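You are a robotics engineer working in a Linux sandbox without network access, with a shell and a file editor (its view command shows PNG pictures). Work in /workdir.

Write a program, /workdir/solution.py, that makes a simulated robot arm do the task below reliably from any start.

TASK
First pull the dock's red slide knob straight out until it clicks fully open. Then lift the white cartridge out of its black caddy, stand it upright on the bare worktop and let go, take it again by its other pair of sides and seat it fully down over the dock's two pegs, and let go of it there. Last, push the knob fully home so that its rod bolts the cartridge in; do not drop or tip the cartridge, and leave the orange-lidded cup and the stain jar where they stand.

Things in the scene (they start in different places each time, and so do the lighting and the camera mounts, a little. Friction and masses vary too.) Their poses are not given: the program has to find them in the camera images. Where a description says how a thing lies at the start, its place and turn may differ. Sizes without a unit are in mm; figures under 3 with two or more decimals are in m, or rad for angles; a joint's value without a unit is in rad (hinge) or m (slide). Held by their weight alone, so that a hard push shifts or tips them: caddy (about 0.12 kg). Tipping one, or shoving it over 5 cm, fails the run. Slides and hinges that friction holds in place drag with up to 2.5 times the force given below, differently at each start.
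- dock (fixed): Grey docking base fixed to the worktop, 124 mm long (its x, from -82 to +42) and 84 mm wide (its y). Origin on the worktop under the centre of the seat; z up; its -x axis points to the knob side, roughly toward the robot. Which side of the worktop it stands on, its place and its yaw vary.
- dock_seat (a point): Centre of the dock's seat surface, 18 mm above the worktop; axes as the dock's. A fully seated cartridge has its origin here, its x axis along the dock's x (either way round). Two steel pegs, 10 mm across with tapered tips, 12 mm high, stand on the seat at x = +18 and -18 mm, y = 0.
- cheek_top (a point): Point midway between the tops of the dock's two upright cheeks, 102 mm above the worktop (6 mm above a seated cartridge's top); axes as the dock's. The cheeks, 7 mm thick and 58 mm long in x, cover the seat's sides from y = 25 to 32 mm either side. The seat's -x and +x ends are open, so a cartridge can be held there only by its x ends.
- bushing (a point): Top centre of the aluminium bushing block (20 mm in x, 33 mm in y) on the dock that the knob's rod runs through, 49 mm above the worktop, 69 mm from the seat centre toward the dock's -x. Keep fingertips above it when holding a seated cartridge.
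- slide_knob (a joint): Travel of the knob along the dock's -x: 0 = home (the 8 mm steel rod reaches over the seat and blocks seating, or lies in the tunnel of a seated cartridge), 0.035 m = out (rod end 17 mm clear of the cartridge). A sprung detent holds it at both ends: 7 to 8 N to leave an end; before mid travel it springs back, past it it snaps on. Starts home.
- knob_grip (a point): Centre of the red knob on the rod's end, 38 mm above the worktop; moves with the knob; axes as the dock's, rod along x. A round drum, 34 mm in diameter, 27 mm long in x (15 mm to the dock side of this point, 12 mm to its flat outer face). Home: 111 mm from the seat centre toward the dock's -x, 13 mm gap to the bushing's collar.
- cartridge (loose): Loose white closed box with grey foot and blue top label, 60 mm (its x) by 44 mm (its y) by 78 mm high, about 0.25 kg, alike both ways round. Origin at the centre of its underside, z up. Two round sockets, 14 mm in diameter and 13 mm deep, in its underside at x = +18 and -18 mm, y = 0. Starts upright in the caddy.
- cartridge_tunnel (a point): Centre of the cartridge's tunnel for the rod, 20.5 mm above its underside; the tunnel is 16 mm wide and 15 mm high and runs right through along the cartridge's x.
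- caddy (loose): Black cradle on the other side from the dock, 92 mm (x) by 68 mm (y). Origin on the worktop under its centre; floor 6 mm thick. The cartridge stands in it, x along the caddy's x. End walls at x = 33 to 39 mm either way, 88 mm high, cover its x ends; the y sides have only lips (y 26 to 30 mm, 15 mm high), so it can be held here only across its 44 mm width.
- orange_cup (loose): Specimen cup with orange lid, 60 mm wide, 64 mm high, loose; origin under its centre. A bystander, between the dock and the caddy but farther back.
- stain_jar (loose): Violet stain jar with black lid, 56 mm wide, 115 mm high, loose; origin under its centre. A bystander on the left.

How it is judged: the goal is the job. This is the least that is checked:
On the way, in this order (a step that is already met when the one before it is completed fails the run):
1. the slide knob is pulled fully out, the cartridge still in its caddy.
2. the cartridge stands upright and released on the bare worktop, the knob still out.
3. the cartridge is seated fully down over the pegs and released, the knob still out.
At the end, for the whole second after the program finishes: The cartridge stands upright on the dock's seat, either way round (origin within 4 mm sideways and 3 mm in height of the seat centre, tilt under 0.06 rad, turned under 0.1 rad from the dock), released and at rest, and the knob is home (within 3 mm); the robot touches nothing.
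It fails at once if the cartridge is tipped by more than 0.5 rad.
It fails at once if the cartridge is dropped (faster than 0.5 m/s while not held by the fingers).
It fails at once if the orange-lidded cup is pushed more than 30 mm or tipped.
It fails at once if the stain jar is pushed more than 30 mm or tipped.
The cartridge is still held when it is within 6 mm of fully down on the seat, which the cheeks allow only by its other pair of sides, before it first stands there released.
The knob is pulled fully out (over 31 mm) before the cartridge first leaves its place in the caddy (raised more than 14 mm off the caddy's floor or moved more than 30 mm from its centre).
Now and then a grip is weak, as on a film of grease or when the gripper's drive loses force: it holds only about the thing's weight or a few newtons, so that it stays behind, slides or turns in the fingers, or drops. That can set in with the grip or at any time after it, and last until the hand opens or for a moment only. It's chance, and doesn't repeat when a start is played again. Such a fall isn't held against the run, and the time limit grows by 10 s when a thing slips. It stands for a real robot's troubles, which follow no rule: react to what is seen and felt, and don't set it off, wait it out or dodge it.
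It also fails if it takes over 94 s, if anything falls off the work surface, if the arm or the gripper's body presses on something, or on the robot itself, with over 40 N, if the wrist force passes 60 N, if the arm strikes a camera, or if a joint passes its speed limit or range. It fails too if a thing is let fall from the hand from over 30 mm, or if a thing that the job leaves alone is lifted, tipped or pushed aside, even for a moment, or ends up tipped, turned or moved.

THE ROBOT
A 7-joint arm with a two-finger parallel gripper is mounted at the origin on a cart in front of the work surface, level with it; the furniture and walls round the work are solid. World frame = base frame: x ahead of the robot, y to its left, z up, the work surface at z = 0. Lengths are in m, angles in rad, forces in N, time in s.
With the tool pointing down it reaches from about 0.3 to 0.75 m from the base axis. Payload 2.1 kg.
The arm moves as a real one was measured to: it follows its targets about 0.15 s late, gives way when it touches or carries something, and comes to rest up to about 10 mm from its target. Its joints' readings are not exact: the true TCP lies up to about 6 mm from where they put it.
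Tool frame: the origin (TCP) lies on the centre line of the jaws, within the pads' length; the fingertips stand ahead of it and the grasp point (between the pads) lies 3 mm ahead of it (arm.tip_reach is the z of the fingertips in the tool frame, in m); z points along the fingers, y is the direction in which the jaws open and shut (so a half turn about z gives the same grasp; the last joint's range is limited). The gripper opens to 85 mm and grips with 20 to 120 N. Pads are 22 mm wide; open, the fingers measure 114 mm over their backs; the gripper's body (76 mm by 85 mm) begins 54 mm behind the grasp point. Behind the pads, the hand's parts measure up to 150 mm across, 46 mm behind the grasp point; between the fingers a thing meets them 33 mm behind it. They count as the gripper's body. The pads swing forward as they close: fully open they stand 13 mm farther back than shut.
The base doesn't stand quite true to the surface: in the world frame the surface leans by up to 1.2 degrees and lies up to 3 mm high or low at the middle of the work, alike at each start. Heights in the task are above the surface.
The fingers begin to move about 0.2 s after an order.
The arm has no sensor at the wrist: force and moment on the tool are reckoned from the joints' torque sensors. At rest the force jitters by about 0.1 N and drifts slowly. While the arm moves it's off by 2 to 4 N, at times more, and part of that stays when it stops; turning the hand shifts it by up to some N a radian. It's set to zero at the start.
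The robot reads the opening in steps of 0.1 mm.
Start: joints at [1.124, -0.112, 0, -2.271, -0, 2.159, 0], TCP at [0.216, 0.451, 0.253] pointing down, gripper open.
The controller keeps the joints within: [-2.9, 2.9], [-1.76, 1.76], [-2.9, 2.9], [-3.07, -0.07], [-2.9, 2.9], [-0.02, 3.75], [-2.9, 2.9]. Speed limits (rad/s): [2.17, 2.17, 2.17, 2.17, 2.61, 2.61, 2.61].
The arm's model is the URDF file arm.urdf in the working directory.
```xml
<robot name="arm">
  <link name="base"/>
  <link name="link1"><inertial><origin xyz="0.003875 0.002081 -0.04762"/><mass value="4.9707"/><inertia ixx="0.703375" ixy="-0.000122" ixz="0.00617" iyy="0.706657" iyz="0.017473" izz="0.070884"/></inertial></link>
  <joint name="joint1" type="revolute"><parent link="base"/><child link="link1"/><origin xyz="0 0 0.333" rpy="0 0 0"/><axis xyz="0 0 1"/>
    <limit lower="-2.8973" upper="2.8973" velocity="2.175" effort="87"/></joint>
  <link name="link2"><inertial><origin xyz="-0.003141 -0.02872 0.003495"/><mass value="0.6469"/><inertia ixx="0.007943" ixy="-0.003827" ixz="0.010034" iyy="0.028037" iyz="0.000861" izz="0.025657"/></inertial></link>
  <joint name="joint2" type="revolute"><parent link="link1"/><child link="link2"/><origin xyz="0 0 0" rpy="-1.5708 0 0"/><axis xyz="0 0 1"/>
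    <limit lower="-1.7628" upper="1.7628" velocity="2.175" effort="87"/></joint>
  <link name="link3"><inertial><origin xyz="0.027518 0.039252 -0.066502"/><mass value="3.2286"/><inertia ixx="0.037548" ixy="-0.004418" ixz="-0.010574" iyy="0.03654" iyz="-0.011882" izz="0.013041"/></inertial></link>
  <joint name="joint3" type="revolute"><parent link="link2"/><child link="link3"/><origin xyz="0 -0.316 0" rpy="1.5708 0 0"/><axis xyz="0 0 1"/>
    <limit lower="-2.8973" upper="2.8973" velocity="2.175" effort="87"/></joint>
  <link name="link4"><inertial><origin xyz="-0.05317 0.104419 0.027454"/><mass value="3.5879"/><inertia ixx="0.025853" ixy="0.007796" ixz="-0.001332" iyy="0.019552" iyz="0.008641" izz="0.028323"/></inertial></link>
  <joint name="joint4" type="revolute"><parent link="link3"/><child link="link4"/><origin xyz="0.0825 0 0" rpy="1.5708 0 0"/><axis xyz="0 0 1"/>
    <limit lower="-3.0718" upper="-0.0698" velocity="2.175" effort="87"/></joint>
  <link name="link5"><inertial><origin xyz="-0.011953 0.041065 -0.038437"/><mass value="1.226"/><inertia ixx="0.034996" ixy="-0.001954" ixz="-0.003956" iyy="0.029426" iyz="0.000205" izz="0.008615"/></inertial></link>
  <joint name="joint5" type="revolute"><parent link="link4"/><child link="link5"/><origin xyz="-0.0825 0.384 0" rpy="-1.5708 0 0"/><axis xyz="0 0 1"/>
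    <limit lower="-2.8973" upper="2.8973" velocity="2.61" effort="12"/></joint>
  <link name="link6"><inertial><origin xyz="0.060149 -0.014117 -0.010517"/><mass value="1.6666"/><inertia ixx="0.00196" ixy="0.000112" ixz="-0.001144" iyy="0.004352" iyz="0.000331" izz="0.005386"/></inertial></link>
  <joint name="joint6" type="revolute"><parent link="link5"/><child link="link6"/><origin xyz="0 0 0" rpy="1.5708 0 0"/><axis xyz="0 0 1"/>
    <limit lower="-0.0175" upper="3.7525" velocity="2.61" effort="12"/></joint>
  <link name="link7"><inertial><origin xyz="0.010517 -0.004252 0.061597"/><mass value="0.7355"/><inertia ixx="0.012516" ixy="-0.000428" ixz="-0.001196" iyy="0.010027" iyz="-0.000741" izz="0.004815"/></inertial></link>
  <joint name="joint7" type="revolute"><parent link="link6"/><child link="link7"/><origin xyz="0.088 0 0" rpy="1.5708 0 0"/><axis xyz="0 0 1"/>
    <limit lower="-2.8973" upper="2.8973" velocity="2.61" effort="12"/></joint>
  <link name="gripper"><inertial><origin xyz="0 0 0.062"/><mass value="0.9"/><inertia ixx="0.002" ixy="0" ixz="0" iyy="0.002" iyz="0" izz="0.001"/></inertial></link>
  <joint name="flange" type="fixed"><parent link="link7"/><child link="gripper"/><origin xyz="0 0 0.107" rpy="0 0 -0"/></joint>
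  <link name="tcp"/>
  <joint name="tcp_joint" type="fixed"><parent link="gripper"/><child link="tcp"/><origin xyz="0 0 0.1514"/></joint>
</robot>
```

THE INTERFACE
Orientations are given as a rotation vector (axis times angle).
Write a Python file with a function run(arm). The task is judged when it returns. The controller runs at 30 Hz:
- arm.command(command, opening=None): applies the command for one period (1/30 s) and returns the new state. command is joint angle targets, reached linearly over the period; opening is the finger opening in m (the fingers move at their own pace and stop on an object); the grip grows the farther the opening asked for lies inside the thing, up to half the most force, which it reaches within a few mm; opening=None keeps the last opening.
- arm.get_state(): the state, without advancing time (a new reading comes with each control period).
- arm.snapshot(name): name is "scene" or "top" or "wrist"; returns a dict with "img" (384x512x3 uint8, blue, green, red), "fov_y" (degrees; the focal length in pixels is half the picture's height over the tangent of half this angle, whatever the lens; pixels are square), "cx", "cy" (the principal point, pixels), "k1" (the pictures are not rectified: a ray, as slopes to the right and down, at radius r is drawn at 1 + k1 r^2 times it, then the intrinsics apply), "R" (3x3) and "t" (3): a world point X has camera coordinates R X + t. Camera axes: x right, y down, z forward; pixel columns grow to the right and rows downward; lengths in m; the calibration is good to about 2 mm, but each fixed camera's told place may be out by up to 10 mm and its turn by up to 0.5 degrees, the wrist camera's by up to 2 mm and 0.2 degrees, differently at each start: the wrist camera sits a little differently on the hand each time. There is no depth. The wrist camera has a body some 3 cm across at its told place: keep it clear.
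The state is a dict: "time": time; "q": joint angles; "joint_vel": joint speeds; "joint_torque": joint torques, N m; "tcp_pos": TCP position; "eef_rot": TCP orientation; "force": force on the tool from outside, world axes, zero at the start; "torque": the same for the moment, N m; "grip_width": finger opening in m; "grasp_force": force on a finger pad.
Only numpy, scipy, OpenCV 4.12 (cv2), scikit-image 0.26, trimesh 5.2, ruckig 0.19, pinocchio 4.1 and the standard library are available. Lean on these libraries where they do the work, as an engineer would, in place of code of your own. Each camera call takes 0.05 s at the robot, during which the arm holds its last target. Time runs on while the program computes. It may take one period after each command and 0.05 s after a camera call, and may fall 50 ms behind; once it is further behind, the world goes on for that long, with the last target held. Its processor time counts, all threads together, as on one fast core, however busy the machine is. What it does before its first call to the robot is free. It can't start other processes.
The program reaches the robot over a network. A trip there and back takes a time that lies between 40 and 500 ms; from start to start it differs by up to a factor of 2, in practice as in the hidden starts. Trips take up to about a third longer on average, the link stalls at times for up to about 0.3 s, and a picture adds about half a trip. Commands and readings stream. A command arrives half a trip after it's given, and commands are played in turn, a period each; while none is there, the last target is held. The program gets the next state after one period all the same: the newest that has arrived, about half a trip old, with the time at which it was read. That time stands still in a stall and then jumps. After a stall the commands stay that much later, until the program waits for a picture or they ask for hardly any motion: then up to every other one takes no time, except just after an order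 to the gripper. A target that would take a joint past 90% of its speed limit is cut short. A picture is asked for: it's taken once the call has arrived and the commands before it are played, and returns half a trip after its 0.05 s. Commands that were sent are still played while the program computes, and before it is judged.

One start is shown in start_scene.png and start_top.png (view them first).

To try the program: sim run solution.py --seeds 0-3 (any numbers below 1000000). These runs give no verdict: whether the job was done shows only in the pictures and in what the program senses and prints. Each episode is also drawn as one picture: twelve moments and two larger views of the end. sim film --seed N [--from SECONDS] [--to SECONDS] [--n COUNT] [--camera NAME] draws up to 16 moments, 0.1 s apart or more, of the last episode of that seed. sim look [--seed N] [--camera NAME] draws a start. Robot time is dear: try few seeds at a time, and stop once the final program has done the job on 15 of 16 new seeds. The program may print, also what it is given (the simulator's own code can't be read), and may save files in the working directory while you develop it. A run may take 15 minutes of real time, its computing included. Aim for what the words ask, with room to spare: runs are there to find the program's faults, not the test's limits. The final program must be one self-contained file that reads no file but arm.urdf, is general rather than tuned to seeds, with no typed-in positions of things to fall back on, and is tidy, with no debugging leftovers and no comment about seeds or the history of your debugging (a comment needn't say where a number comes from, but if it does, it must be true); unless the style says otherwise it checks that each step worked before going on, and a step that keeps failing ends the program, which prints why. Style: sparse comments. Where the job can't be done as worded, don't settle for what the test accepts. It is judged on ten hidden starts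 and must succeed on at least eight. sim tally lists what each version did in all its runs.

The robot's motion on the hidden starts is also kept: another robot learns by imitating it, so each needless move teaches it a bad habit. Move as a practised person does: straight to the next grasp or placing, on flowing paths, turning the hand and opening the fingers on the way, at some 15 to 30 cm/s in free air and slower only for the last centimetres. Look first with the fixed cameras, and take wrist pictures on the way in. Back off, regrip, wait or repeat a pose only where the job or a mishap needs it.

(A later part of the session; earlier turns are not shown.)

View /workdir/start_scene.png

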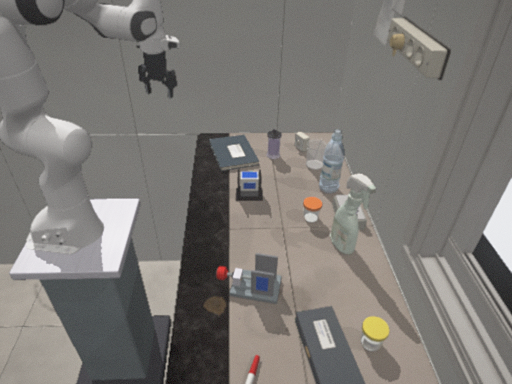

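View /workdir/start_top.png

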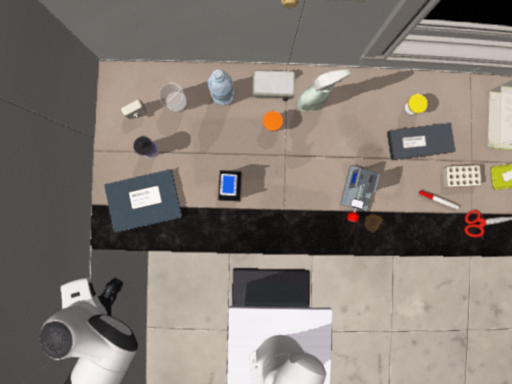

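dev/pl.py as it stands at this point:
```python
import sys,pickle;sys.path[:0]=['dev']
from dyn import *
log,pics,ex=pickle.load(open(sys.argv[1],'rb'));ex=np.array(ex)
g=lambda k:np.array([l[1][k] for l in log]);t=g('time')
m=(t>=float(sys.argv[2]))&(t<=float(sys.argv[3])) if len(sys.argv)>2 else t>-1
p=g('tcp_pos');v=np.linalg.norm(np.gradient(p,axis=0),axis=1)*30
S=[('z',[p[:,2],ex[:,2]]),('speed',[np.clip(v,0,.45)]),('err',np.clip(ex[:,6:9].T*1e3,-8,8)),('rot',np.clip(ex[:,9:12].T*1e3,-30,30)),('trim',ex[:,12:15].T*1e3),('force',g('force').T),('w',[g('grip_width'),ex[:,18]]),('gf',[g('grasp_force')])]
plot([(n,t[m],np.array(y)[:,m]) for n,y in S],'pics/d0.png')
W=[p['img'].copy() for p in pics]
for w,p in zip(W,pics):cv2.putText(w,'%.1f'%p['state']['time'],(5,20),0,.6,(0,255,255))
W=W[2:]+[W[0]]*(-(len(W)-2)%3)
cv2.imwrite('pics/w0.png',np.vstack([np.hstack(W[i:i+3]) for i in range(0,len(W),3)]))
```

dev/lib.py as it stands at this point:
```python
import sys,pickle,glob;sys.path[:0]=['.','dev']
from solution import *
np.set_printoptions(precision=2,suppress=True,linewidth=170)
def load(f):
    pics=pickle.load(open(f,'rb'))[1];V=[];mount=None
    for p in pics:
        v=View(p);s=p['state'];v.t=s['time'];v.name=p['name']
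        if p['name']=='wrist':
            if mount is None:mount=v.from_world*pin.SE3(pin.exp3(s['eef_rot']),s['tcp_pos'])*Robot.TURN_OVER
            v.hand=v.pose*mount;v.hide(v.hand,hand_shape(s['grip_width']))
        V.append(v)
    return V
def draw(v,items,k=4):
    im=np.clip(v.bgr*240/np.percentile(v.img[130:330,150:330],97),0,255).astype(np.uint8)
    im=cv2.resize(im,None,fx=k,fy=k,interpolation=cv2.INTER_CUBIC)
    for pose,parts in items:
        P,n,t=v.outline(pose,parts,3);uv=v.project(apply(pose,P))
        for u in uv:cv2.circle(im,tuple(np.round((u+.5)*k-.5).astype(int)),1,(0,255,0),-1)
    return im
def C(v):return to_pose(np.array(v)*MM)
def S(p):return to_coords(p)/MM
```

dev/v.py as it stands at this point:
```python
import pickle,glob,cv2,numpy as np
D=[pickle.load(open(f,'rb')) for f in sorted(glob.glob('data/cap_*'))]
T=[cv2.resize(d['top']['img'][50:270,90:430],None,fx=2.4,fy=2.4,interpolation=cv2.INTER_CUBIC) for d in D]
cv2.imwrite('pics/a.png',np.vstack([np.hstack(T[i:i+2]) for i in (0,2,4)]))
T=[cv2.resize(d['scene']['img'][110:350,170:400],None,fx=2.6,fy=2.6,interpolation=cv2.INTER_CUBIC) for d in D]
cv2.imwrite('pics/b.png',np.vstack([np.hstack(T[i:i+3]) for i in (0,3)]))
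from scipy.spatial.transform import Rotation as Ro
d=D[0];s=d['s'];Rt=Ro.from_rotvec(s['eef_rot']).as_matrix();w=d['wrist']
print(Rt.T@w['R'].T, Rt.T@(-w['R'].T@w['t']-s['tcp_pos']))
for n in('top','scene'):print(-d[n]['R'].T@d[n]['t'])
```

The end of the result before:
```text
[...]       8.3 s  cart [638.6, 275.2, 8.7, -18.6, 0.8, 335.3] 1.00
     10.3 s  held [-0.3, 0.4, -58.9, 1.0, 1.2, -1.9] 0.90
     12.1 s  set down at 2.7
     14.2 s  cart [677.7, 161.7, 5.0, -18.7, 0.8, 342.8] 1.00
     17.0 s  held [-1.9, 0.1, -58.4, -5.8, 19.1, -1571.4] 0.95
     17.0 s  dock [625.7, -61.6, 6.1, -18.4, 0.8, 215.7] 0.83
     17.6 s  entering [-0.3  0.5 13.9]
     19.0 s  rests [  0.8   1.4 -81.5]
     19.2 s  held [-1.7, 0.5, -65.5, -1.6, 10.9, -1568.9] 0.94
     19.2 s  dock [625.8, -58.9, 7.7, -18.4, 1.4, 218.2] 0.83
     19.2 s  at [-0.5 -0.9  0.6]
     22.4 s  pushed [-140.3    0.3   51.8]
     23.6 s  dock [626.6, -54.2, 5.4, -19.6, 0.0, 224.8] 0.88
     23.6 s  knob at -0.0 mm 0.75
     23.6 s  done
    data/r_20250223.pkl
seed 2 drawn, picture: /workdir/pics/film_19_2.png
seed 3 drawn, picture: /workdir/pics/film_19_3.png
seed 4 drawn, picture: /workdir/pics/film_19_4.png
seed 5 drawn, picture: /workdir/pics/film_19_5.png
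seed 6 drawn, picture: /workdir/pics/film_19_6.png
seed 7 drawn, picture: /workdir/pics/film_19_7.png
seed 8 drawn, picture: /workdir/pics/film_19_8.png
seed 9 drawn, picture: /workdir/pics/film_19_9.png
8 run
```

```bash
cd /workdir; sim film --seed 2 --from 9.5 --to 12.5 --n 6 --camera scene; sim film --seed 2 --from 9.5 --to 12.5 --n 6 --camera top; ls -t pics | head -3; python dev/pl.py data/r_20250223.pkl 14 21
```

View /workdir/pics/film_19_2.png

View /workdir/pics/d0.png

```text
picture: /workdir/pics/part_1_2.png
picture: /workdir/pics/part_2_2.png
part_2_2.png
part_1_2.png
film_19_9.png
```

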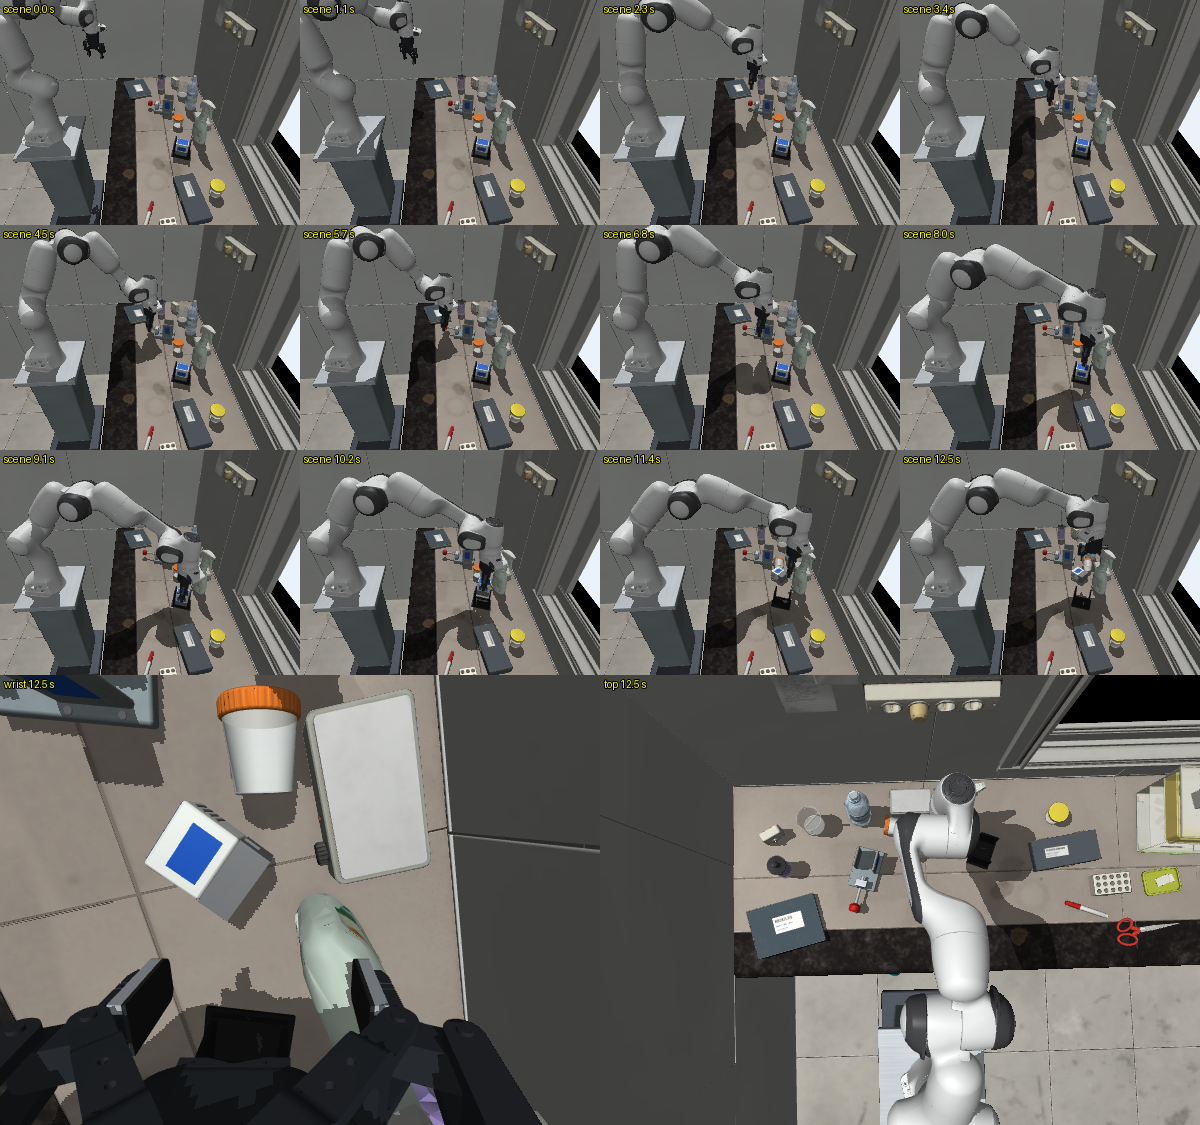

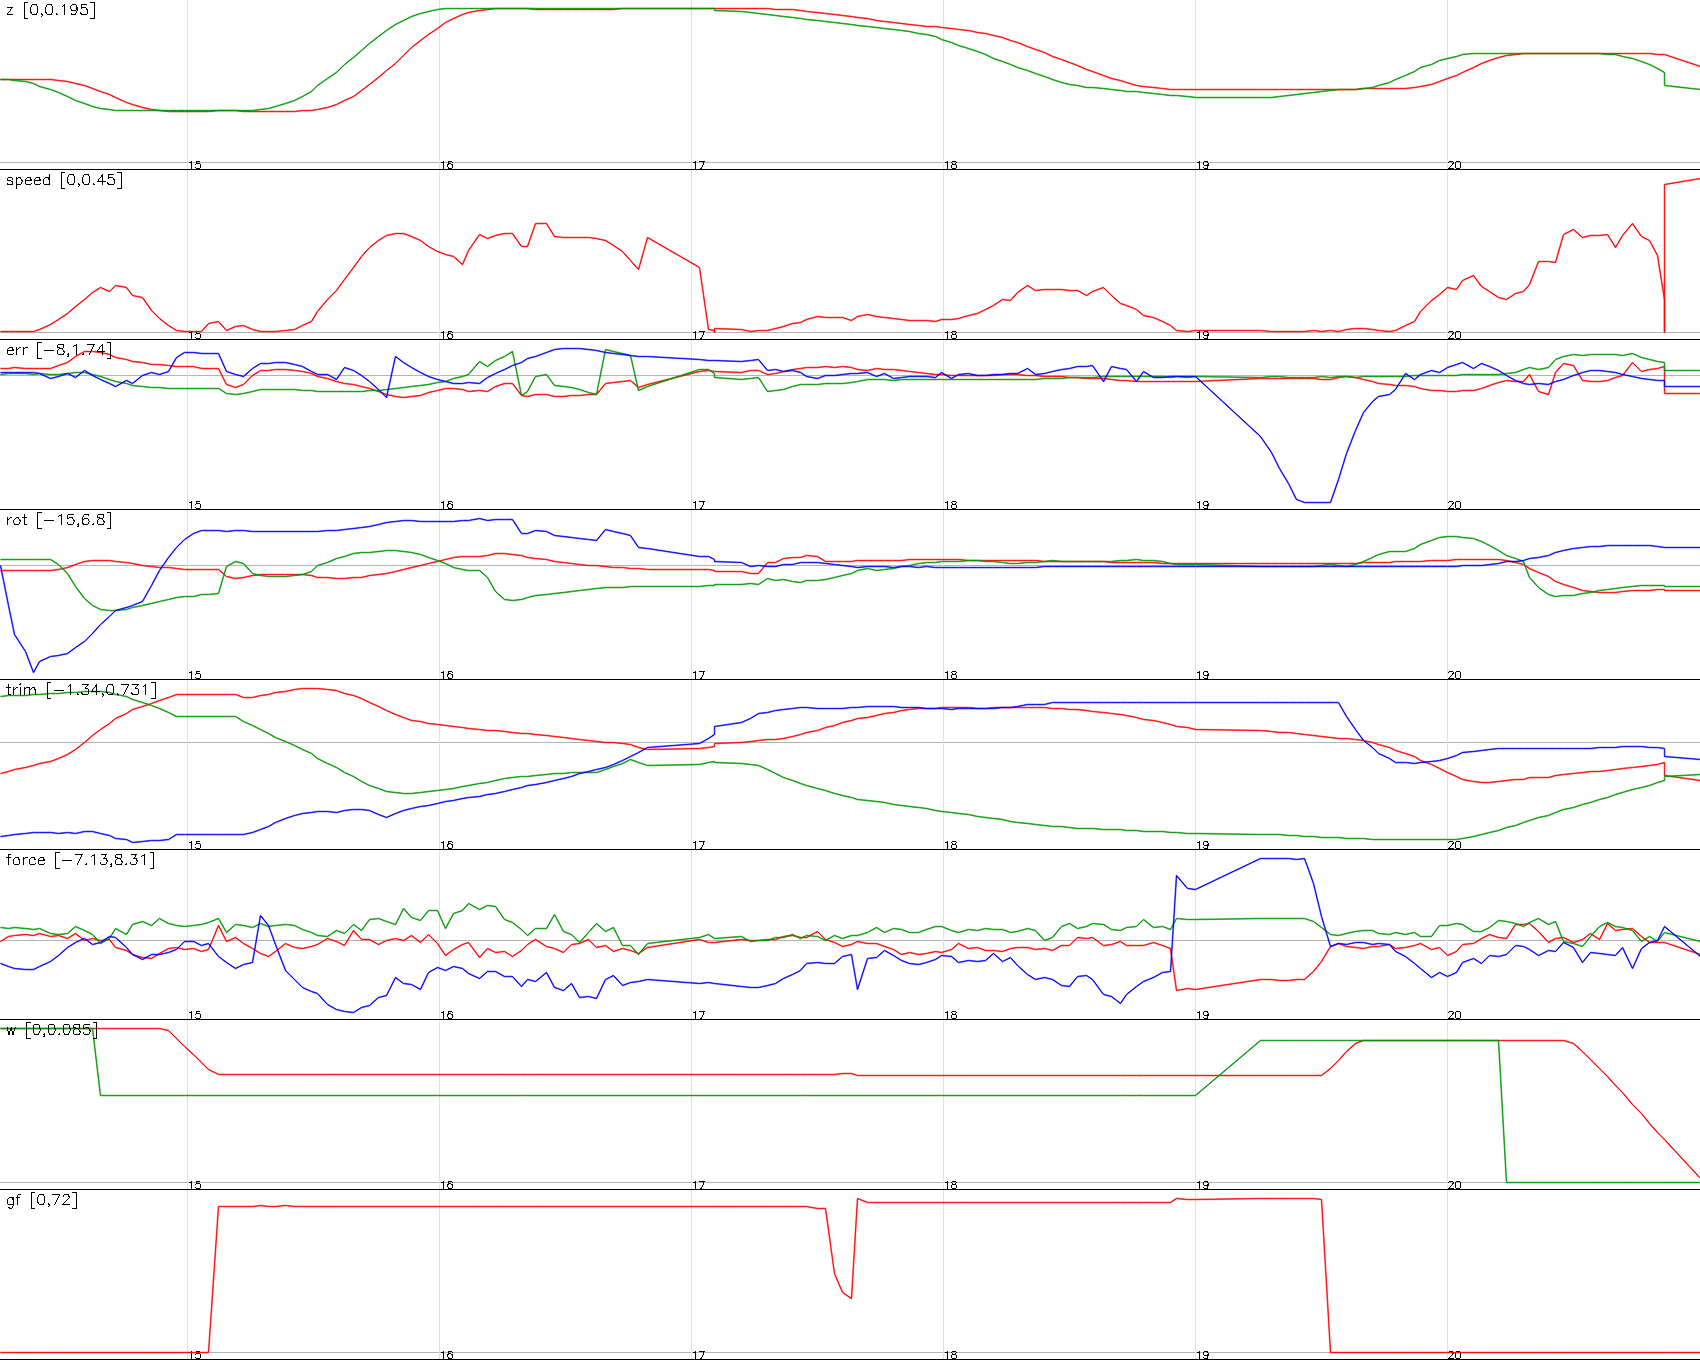

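```bash
cd /workdir; mkdir -p looks; for i in $(seq 100 147); do p=$(sim look --seed $i --camera top | awk '{print $2}'); mv $p looks/$i.png; done
cat > dev/t5.py <<'E'
from lib import *
import time
D=[pickle.load(open(f,'rb'))['top'] for f in sorted(glob.glob('data/cap_*'))]
L=D+[dict(D[1],img=cv2.imread(f)) for f in sorted(glob.glob('looks/*'))]
T=[]
for i,d in enumerate(L):
    v=View(d);t=time.process_time();dk=find_dock(v);c=find_cartridge(v,.006);cu=find_cup(v);t=time.process_time()-t
    hsv=cv2.cvtColor(v.img,cv2.COLOR_BGR2HSV)
    print(i,None if dk is None else S(dk)[[0,1,5]].round(),None if c is None else S(c)[[0,1,5]].round(),[(x[:2]/MM).round() for x in cu],[((v.footprint(k,.064)[1]/MM).round(),hsv[int(k[:,1].mean()),int(k[:,0].mean())]) for k in v.patches(14,8,150,100)],round(t,2))
    T.append(v.img[55:255,110:410])
cv2.imwrite('pics/a.png',np.vstack([np.hstack(T[i:i+6]) for i in range(0,54,6)]))
E
python dev/t5.py
```

View /workdir/pics/a.png

```text
0 [ 585. -244.  312.] [598. 196. -89.] [array([714.,  26.])] [(array([58., 57.]), array([ 14, 230, 245], dtype=uint8))] 0.06
1 [ 667.  180. -287.] [ 691. -174. -365.] [array([706.,  36.])] [(array([58., 57.]), array([ 15, 230, 248], dtype=uint8))] 0.05
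2 [ 584.   87. -339.] [ 595. -247.  198.] [array([688.,  -3.])] [(array([58., 57.]), array([ 15, 228, 245], dtype=uint8))] 0.05
3 [ 618. -243.   65.] [ 615.  136. -268.] [array([716.,  39.])] [(array([56., 56.]), array([ 15, 223, 248], dtype=uint8))] 0.06
4 [ 624.  233. -295.] [ 598. -167. -277.] [array([700.,  41.])] [(array([57., 53.]), array([ 18, 216, 242], dtype=uint8))] 0.06
5 [ 497. -249. -154.] [ 554.  181. -396.] [array([717.,  21.])] [(array([56., 55.]), array([ 18, 219, 237], dtype=uint8))] 0.06
6 [ 597.  201. -357.] [ 593. -194.  298.] [array([663.,  26.])] [(array([55., 55.]), array([ 16, 200, 246], dtype=uint8))] 0.05
7 [ 624. -179.    7.] [ 687.  159. -178.] [array([657.,  25.])] [(array([58., 55.]), array([ 16, 223, 250], dtype=uint8))] 0.06
8 [ 486.  194. -151.] [ 522. -212.   61.] [array([674., -21.])] [(array([58., 55.]), array([ 14, 210, 244], dtype=uint8))] 0.05
9 [ 596. -219.  219.] [570. 186.  69.] [array([700.,   4.])] [(array([57., 56.]), array([ 17, 218, 248], dtype=uint8))] 0.05
10 [ 555.  197. -292.] [ 514. -199.  -60.] [array([751.,   2.])] [(array([59., 55.]), array([ 15, 221, 249], dtype=uint8))] 0.05
11 [585. 201.   5.] [ 567. -266.   28.] [array([701.,  -9.])] [(array([59., 55.]), array([ 18, 220, 246], dtype=uint8))] 0.05
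12 [ 495. -311.  -72.] [ 515.   80. -295.] [array([686.,  -0.])] [(array([59., 58.]), array([ 15, 227, 246], dtype=uint8))] 0.06
13 [504. 140. 155.] [ 490. -293.  386.] [array([639.,  -7.])] [(array([58., 55.]), array([ 15, 224, 230], dtype=uint8))] 0.05
14 [ 543.  133. -149.] [ 475. -316.  264.] [array([725.,  39.])] [(array([59., 57.]), array([ 14, 225, 239], dtype=uint8))] 0.06
15 [ 479. -348. -164.] [498. 114. -50.] [array([645.,  27.])] [(array([55., 55.]), array([ 15, 222, 249], dtype=uint8))] 0.06
16 [ 502. -223.  -48.] [571. 135.  81.] [array([673.,   3.])] [(array([58., 58.]), array([ 13, 229, 236], dtype=uint8))] 0.05
17 [531. 233.  89.] [ 572. -173.  347.] [array([648., -42.])] [(array([58., 58.]), array([ 11, 228, 182], dtype=uint8))] 0.05
18 [ 552.  213. -351.] [ 545. -214. -186.] [array([694.,   8.])] [(array([58., 56.]), array([ 13, 230, 239], dtype=uint8))] 0.05
19 [618. 169.  21.] [ 626. -148. -331.] [array([708., -40.])] [(array([56., 55.]), array([ 16, 218, 236], dtype=uint8))] 0.05
20 [ 525. -241.  101.] [546. 110. -28.] [array([672., -47.])] [(array([59., 55.]), array([ 18, 218, 233], dtype=uint8))] 0.05
21 [ 486. -272.  194.] [550. 169. -26.] [array([643., -25.])] [(array([55., 55.]), array([ 17, 216, 237], dtype=uint8))] 0.06
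22 [659. 245. 254.] [ 659. -182.  -27.] [array([682.,   5.])] [(array([57., 54.]), array([ 16, 183, 240], dtype=uint8))] 0.05
23 [ 528.  139. -157.] [ 481. -236. -203.] [array([706., -35.])] [(array([57., 56.]), array([ 15, 226, 245], dtype=uint8))] 0.05
24 [ 529. -172. -250.] [581. 298. 298.] [array([690.,   2.])] [(array([58., 56.]), array([ 14, 230, 234], dtype=uint8))] 0.05
25 [ 651.  267. -245.] [ 637. -194. -395.] [array([735.,  63.])] [(array([56., 55.]), array([ 16, 222, 249], dtype=uint8))] 0.05
26 [565. 277.  88.] [ 537.  -74. -131.] [array([705.,  16.])] [(array([59., 54.]), array([ 18, 216, 242], dtype=uint8))] 0.06
27 [601. 238.  41.] [ 591. -107. -132.] [array([714.,  76.])] [(array([56., 55.]), array([ 13, 212, 233], dtype=uint8))] 0.05
28 [ 597.  159. -215.] [ 596. -211. -339.] [array([723.,  16.])] [(array([57., 56.]), array([ 12, 205, 234], dtype=uint8))] 0.06
29 [ 574. -163. -267.] [ 625.  163. -225.] [array([698.,  14.])] [(array([59., 58.]), array([ 15, 228, 247], dtype=uint8))] 0.05
30 [ 530. -205.  169.] [546. 177.  72.] [array([662.,  23.])] [(array([58., 55.]), array([ 17, 225, 253], dtype=uint8))] 0.05
31 [ 640.  179. -271.] [ 567. -187.  232.] [array([722., -31.])] [(array([59., 55.]), array([ 15, 201, 236], dtype=uint8))] 0.05
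32 [573. 260. 314.] [ 573. -217.  317.] [array([710.,   1.])] [(array([59., 57.]), array([ 14, 234, 243], dtype=uint8))] 0.05
33 [511. 213. 250.] [ 516. -149.  239.] [array([744.,   1.])] [(array([59., 57.]), array([ 13, 218, 230], dtype=uint8))] 0.05
34 [ 598. -244.  -78.] [642. 144. 274.] [array([714.,  26.])] [(array([59., 58.]), array([ 15, 220, 247], dtype=uint8))] 0.06
35 [ 484. -250.  218.] [ 474.   98. -224.] [array([664.,   9.])] [(array([58., 58.]), array([ 14, 232, 242], dtype=uint8))] 0.06
36 [554. -73. -77.] [533. 286. -25.] [array([704.,  46.])] [(array([56., 55.]), array([ 15, 225, 233], dtype=uint8))] 0.05
37 [ 662.  244. -290.] [ 606. -111.  -32.] [array([682., -26.])] [(array([59., 55.]), array([ 15, 229, 230], dtype=uint8))] 0.05
38 [ 554. -237.  201.] [528. 176. 242.] [array([718.,  13.])] [(array([58., 58.]), array([ 13, 228, 236], dtype=uint8))] 0.05
39 [642. 259.  41.] [ 611. -159.  245.] [array([726.,  24.])] [(array([59., 55.]), array([ 13, 207, 236], dtype=uint8))] 0.05
40 [ 516. -213.  176.] [572. 160.  77.] [array([683.,   6.])] [(array([59., 58.]), array([ 16, 222, 250], dtype=uint8))] 0.06
41 [618. 176. 299.] [ 576. -220.  -42.] [array([725., -19.])] [(array([59., 55.]), array([ 13, 222, 243], dtype=uint8))] 0.05
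42 [ 636.  187. -143.] [ 665. -168. -292.] [array([717.,  13.])] [(array([58., 55.]), array([ 17, 223, 239], dtype=uint8))] 0.05
43 [566. 247.  73.] [ 534. -132.  -83.] [array([670.,  15.])] [(array([58., 56.]), array([ 16, 223, 230], dtype=uint8))] 0.05
44 [541. 162. 273.] [ 547. -252. -293.] [array([667.,  12.])] [(array([56., 56.]), array([ 13, 196, 244], dtype=uint8))] 0.05
45 [ 569.  214. -354.] [ 581. -227. -293.] [array([662.,  -4.])] [(array([55., 55.]), array([ 15, 217, 247], dtype=uint8))] 0.05
46 [ 678.  290. -232.] [ 656. -117. -276.] [array([681.,  59.])] [(array([58., 55.]), array([ 13, 228, 230], dtype=uint8))] 0.06
47 [ 504. -243. -257.] [ 535.  191. -239.] [array([705.,  26.])] [(array([59., 58.]), array([ 13, 230, 237], dtype=uint8))] 0.05
48 [602. -81. 277.] [ 563.  247. -253.] [array([719.,  30.])] [(array([56., 55.]), array([ 16, 213, 246], dtype=uint8))] 0.05
49 [493. 249.  91.] [ 505. -150. -342.] [array([713.,  35.])] [(array([58., 56.]), array([ 13, 212, 238], dtype=uint8))] 0.05
50 [ 639. -142. -305.] [680. 249. 217.] [array([658.,  57.])] [(array([55., 55.]), array([ 16, 197, 240], dtype=uint8))] 0.05
51 [ 511.  198. -274.] [ 511. -160.  154.] [array([682., -32.])] [(array([59., 55.]), array([ 15, 221, 223], dtype=uint8))] 0.05
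52 [ 582.  144. -113.] [ 586. -267.  149.] [array([706.,  25.])] [(array([56., 55.]), array([ 12, 214, 230], dtype=uint8))] 0.05
53 [ 544. -190.   18.] [564. 250. 118.] [array([687.,  23.])] [(array([59., 56.]), array([ 14, 232, 242], dtype=uint8)), (array([182.,  18.]), array([ 22, 167, 110], dtype=uint8))] 0.05
```

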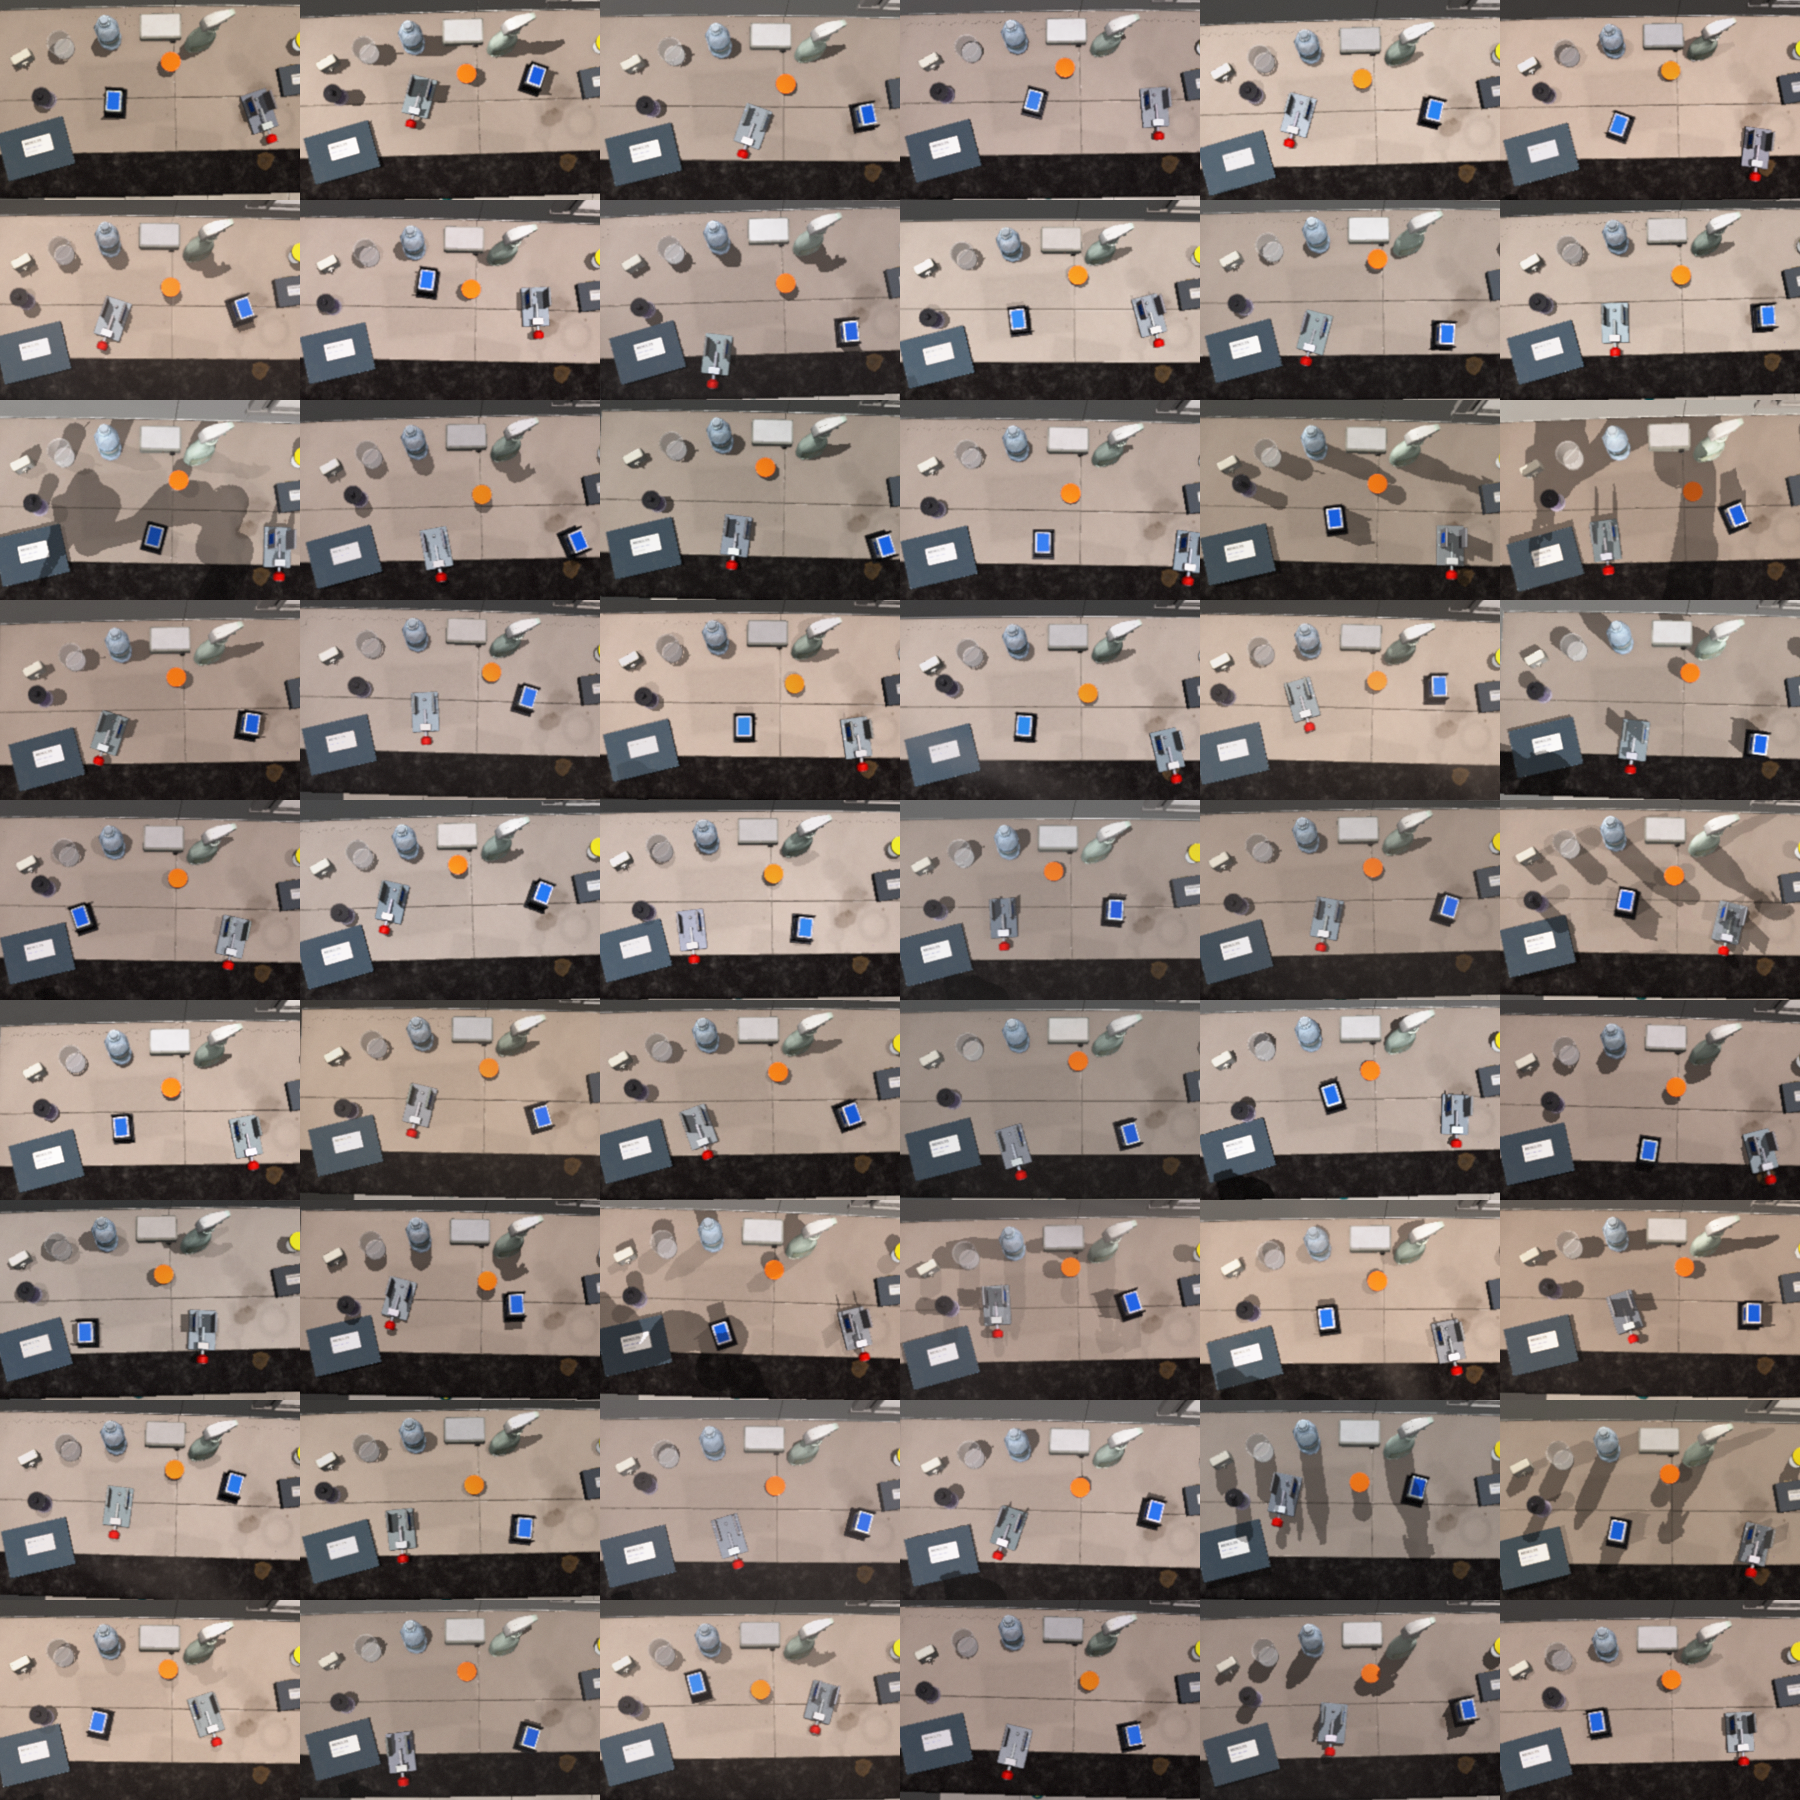

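View /workdir/pics/part_1_2.png

View /workdir/pics/part_2_2.png

```bash
cd /workdir; python - <<'E'
import pickle,glob,cv2,numpy as np
d=pickle.load(open(sorted(glob.glob('data/cap_*'))[1],'rb'))
a=cv2.resize(d['top']['img'][55:175,190:370],None,fx=5,fy=5,interpolation=cv2.INTER_CUBIC)
b=cv2.resize(d['scene']['img'][115:265,270:400],None,fx=4,fy=4,interpolation=cv2.INTER_CUBIC)
cv2.imwrite('pics/b.png',np.hstack([a,b]))
E
sed -n '/^class Job/,$p' solution.py | wc -l
```

View /workdir/pics/b.png

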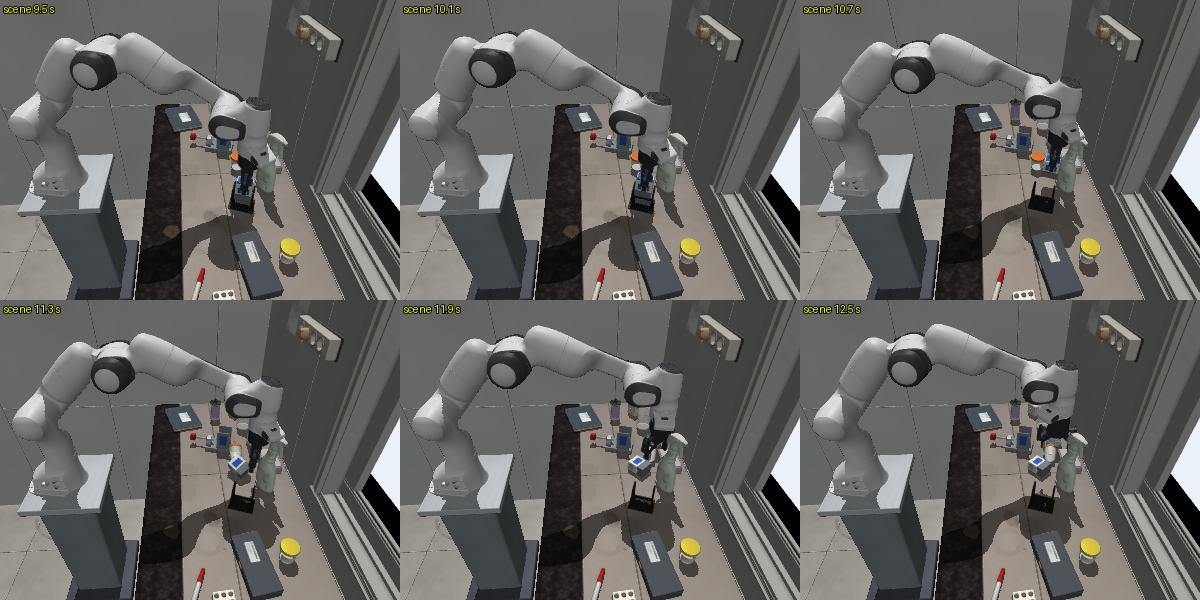

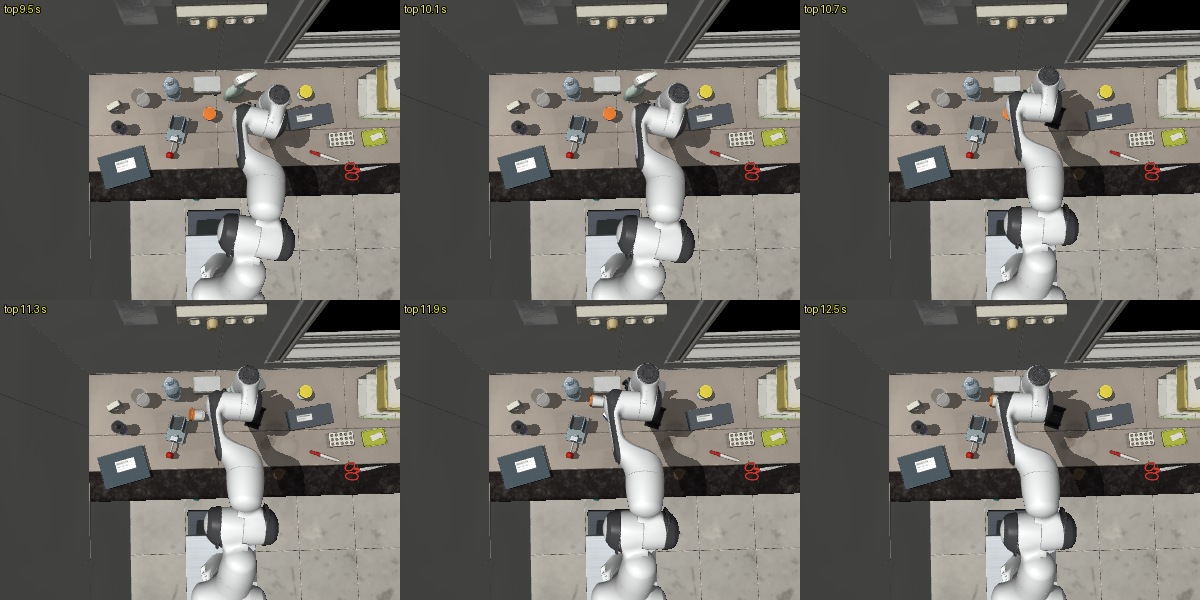

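```text
335
```

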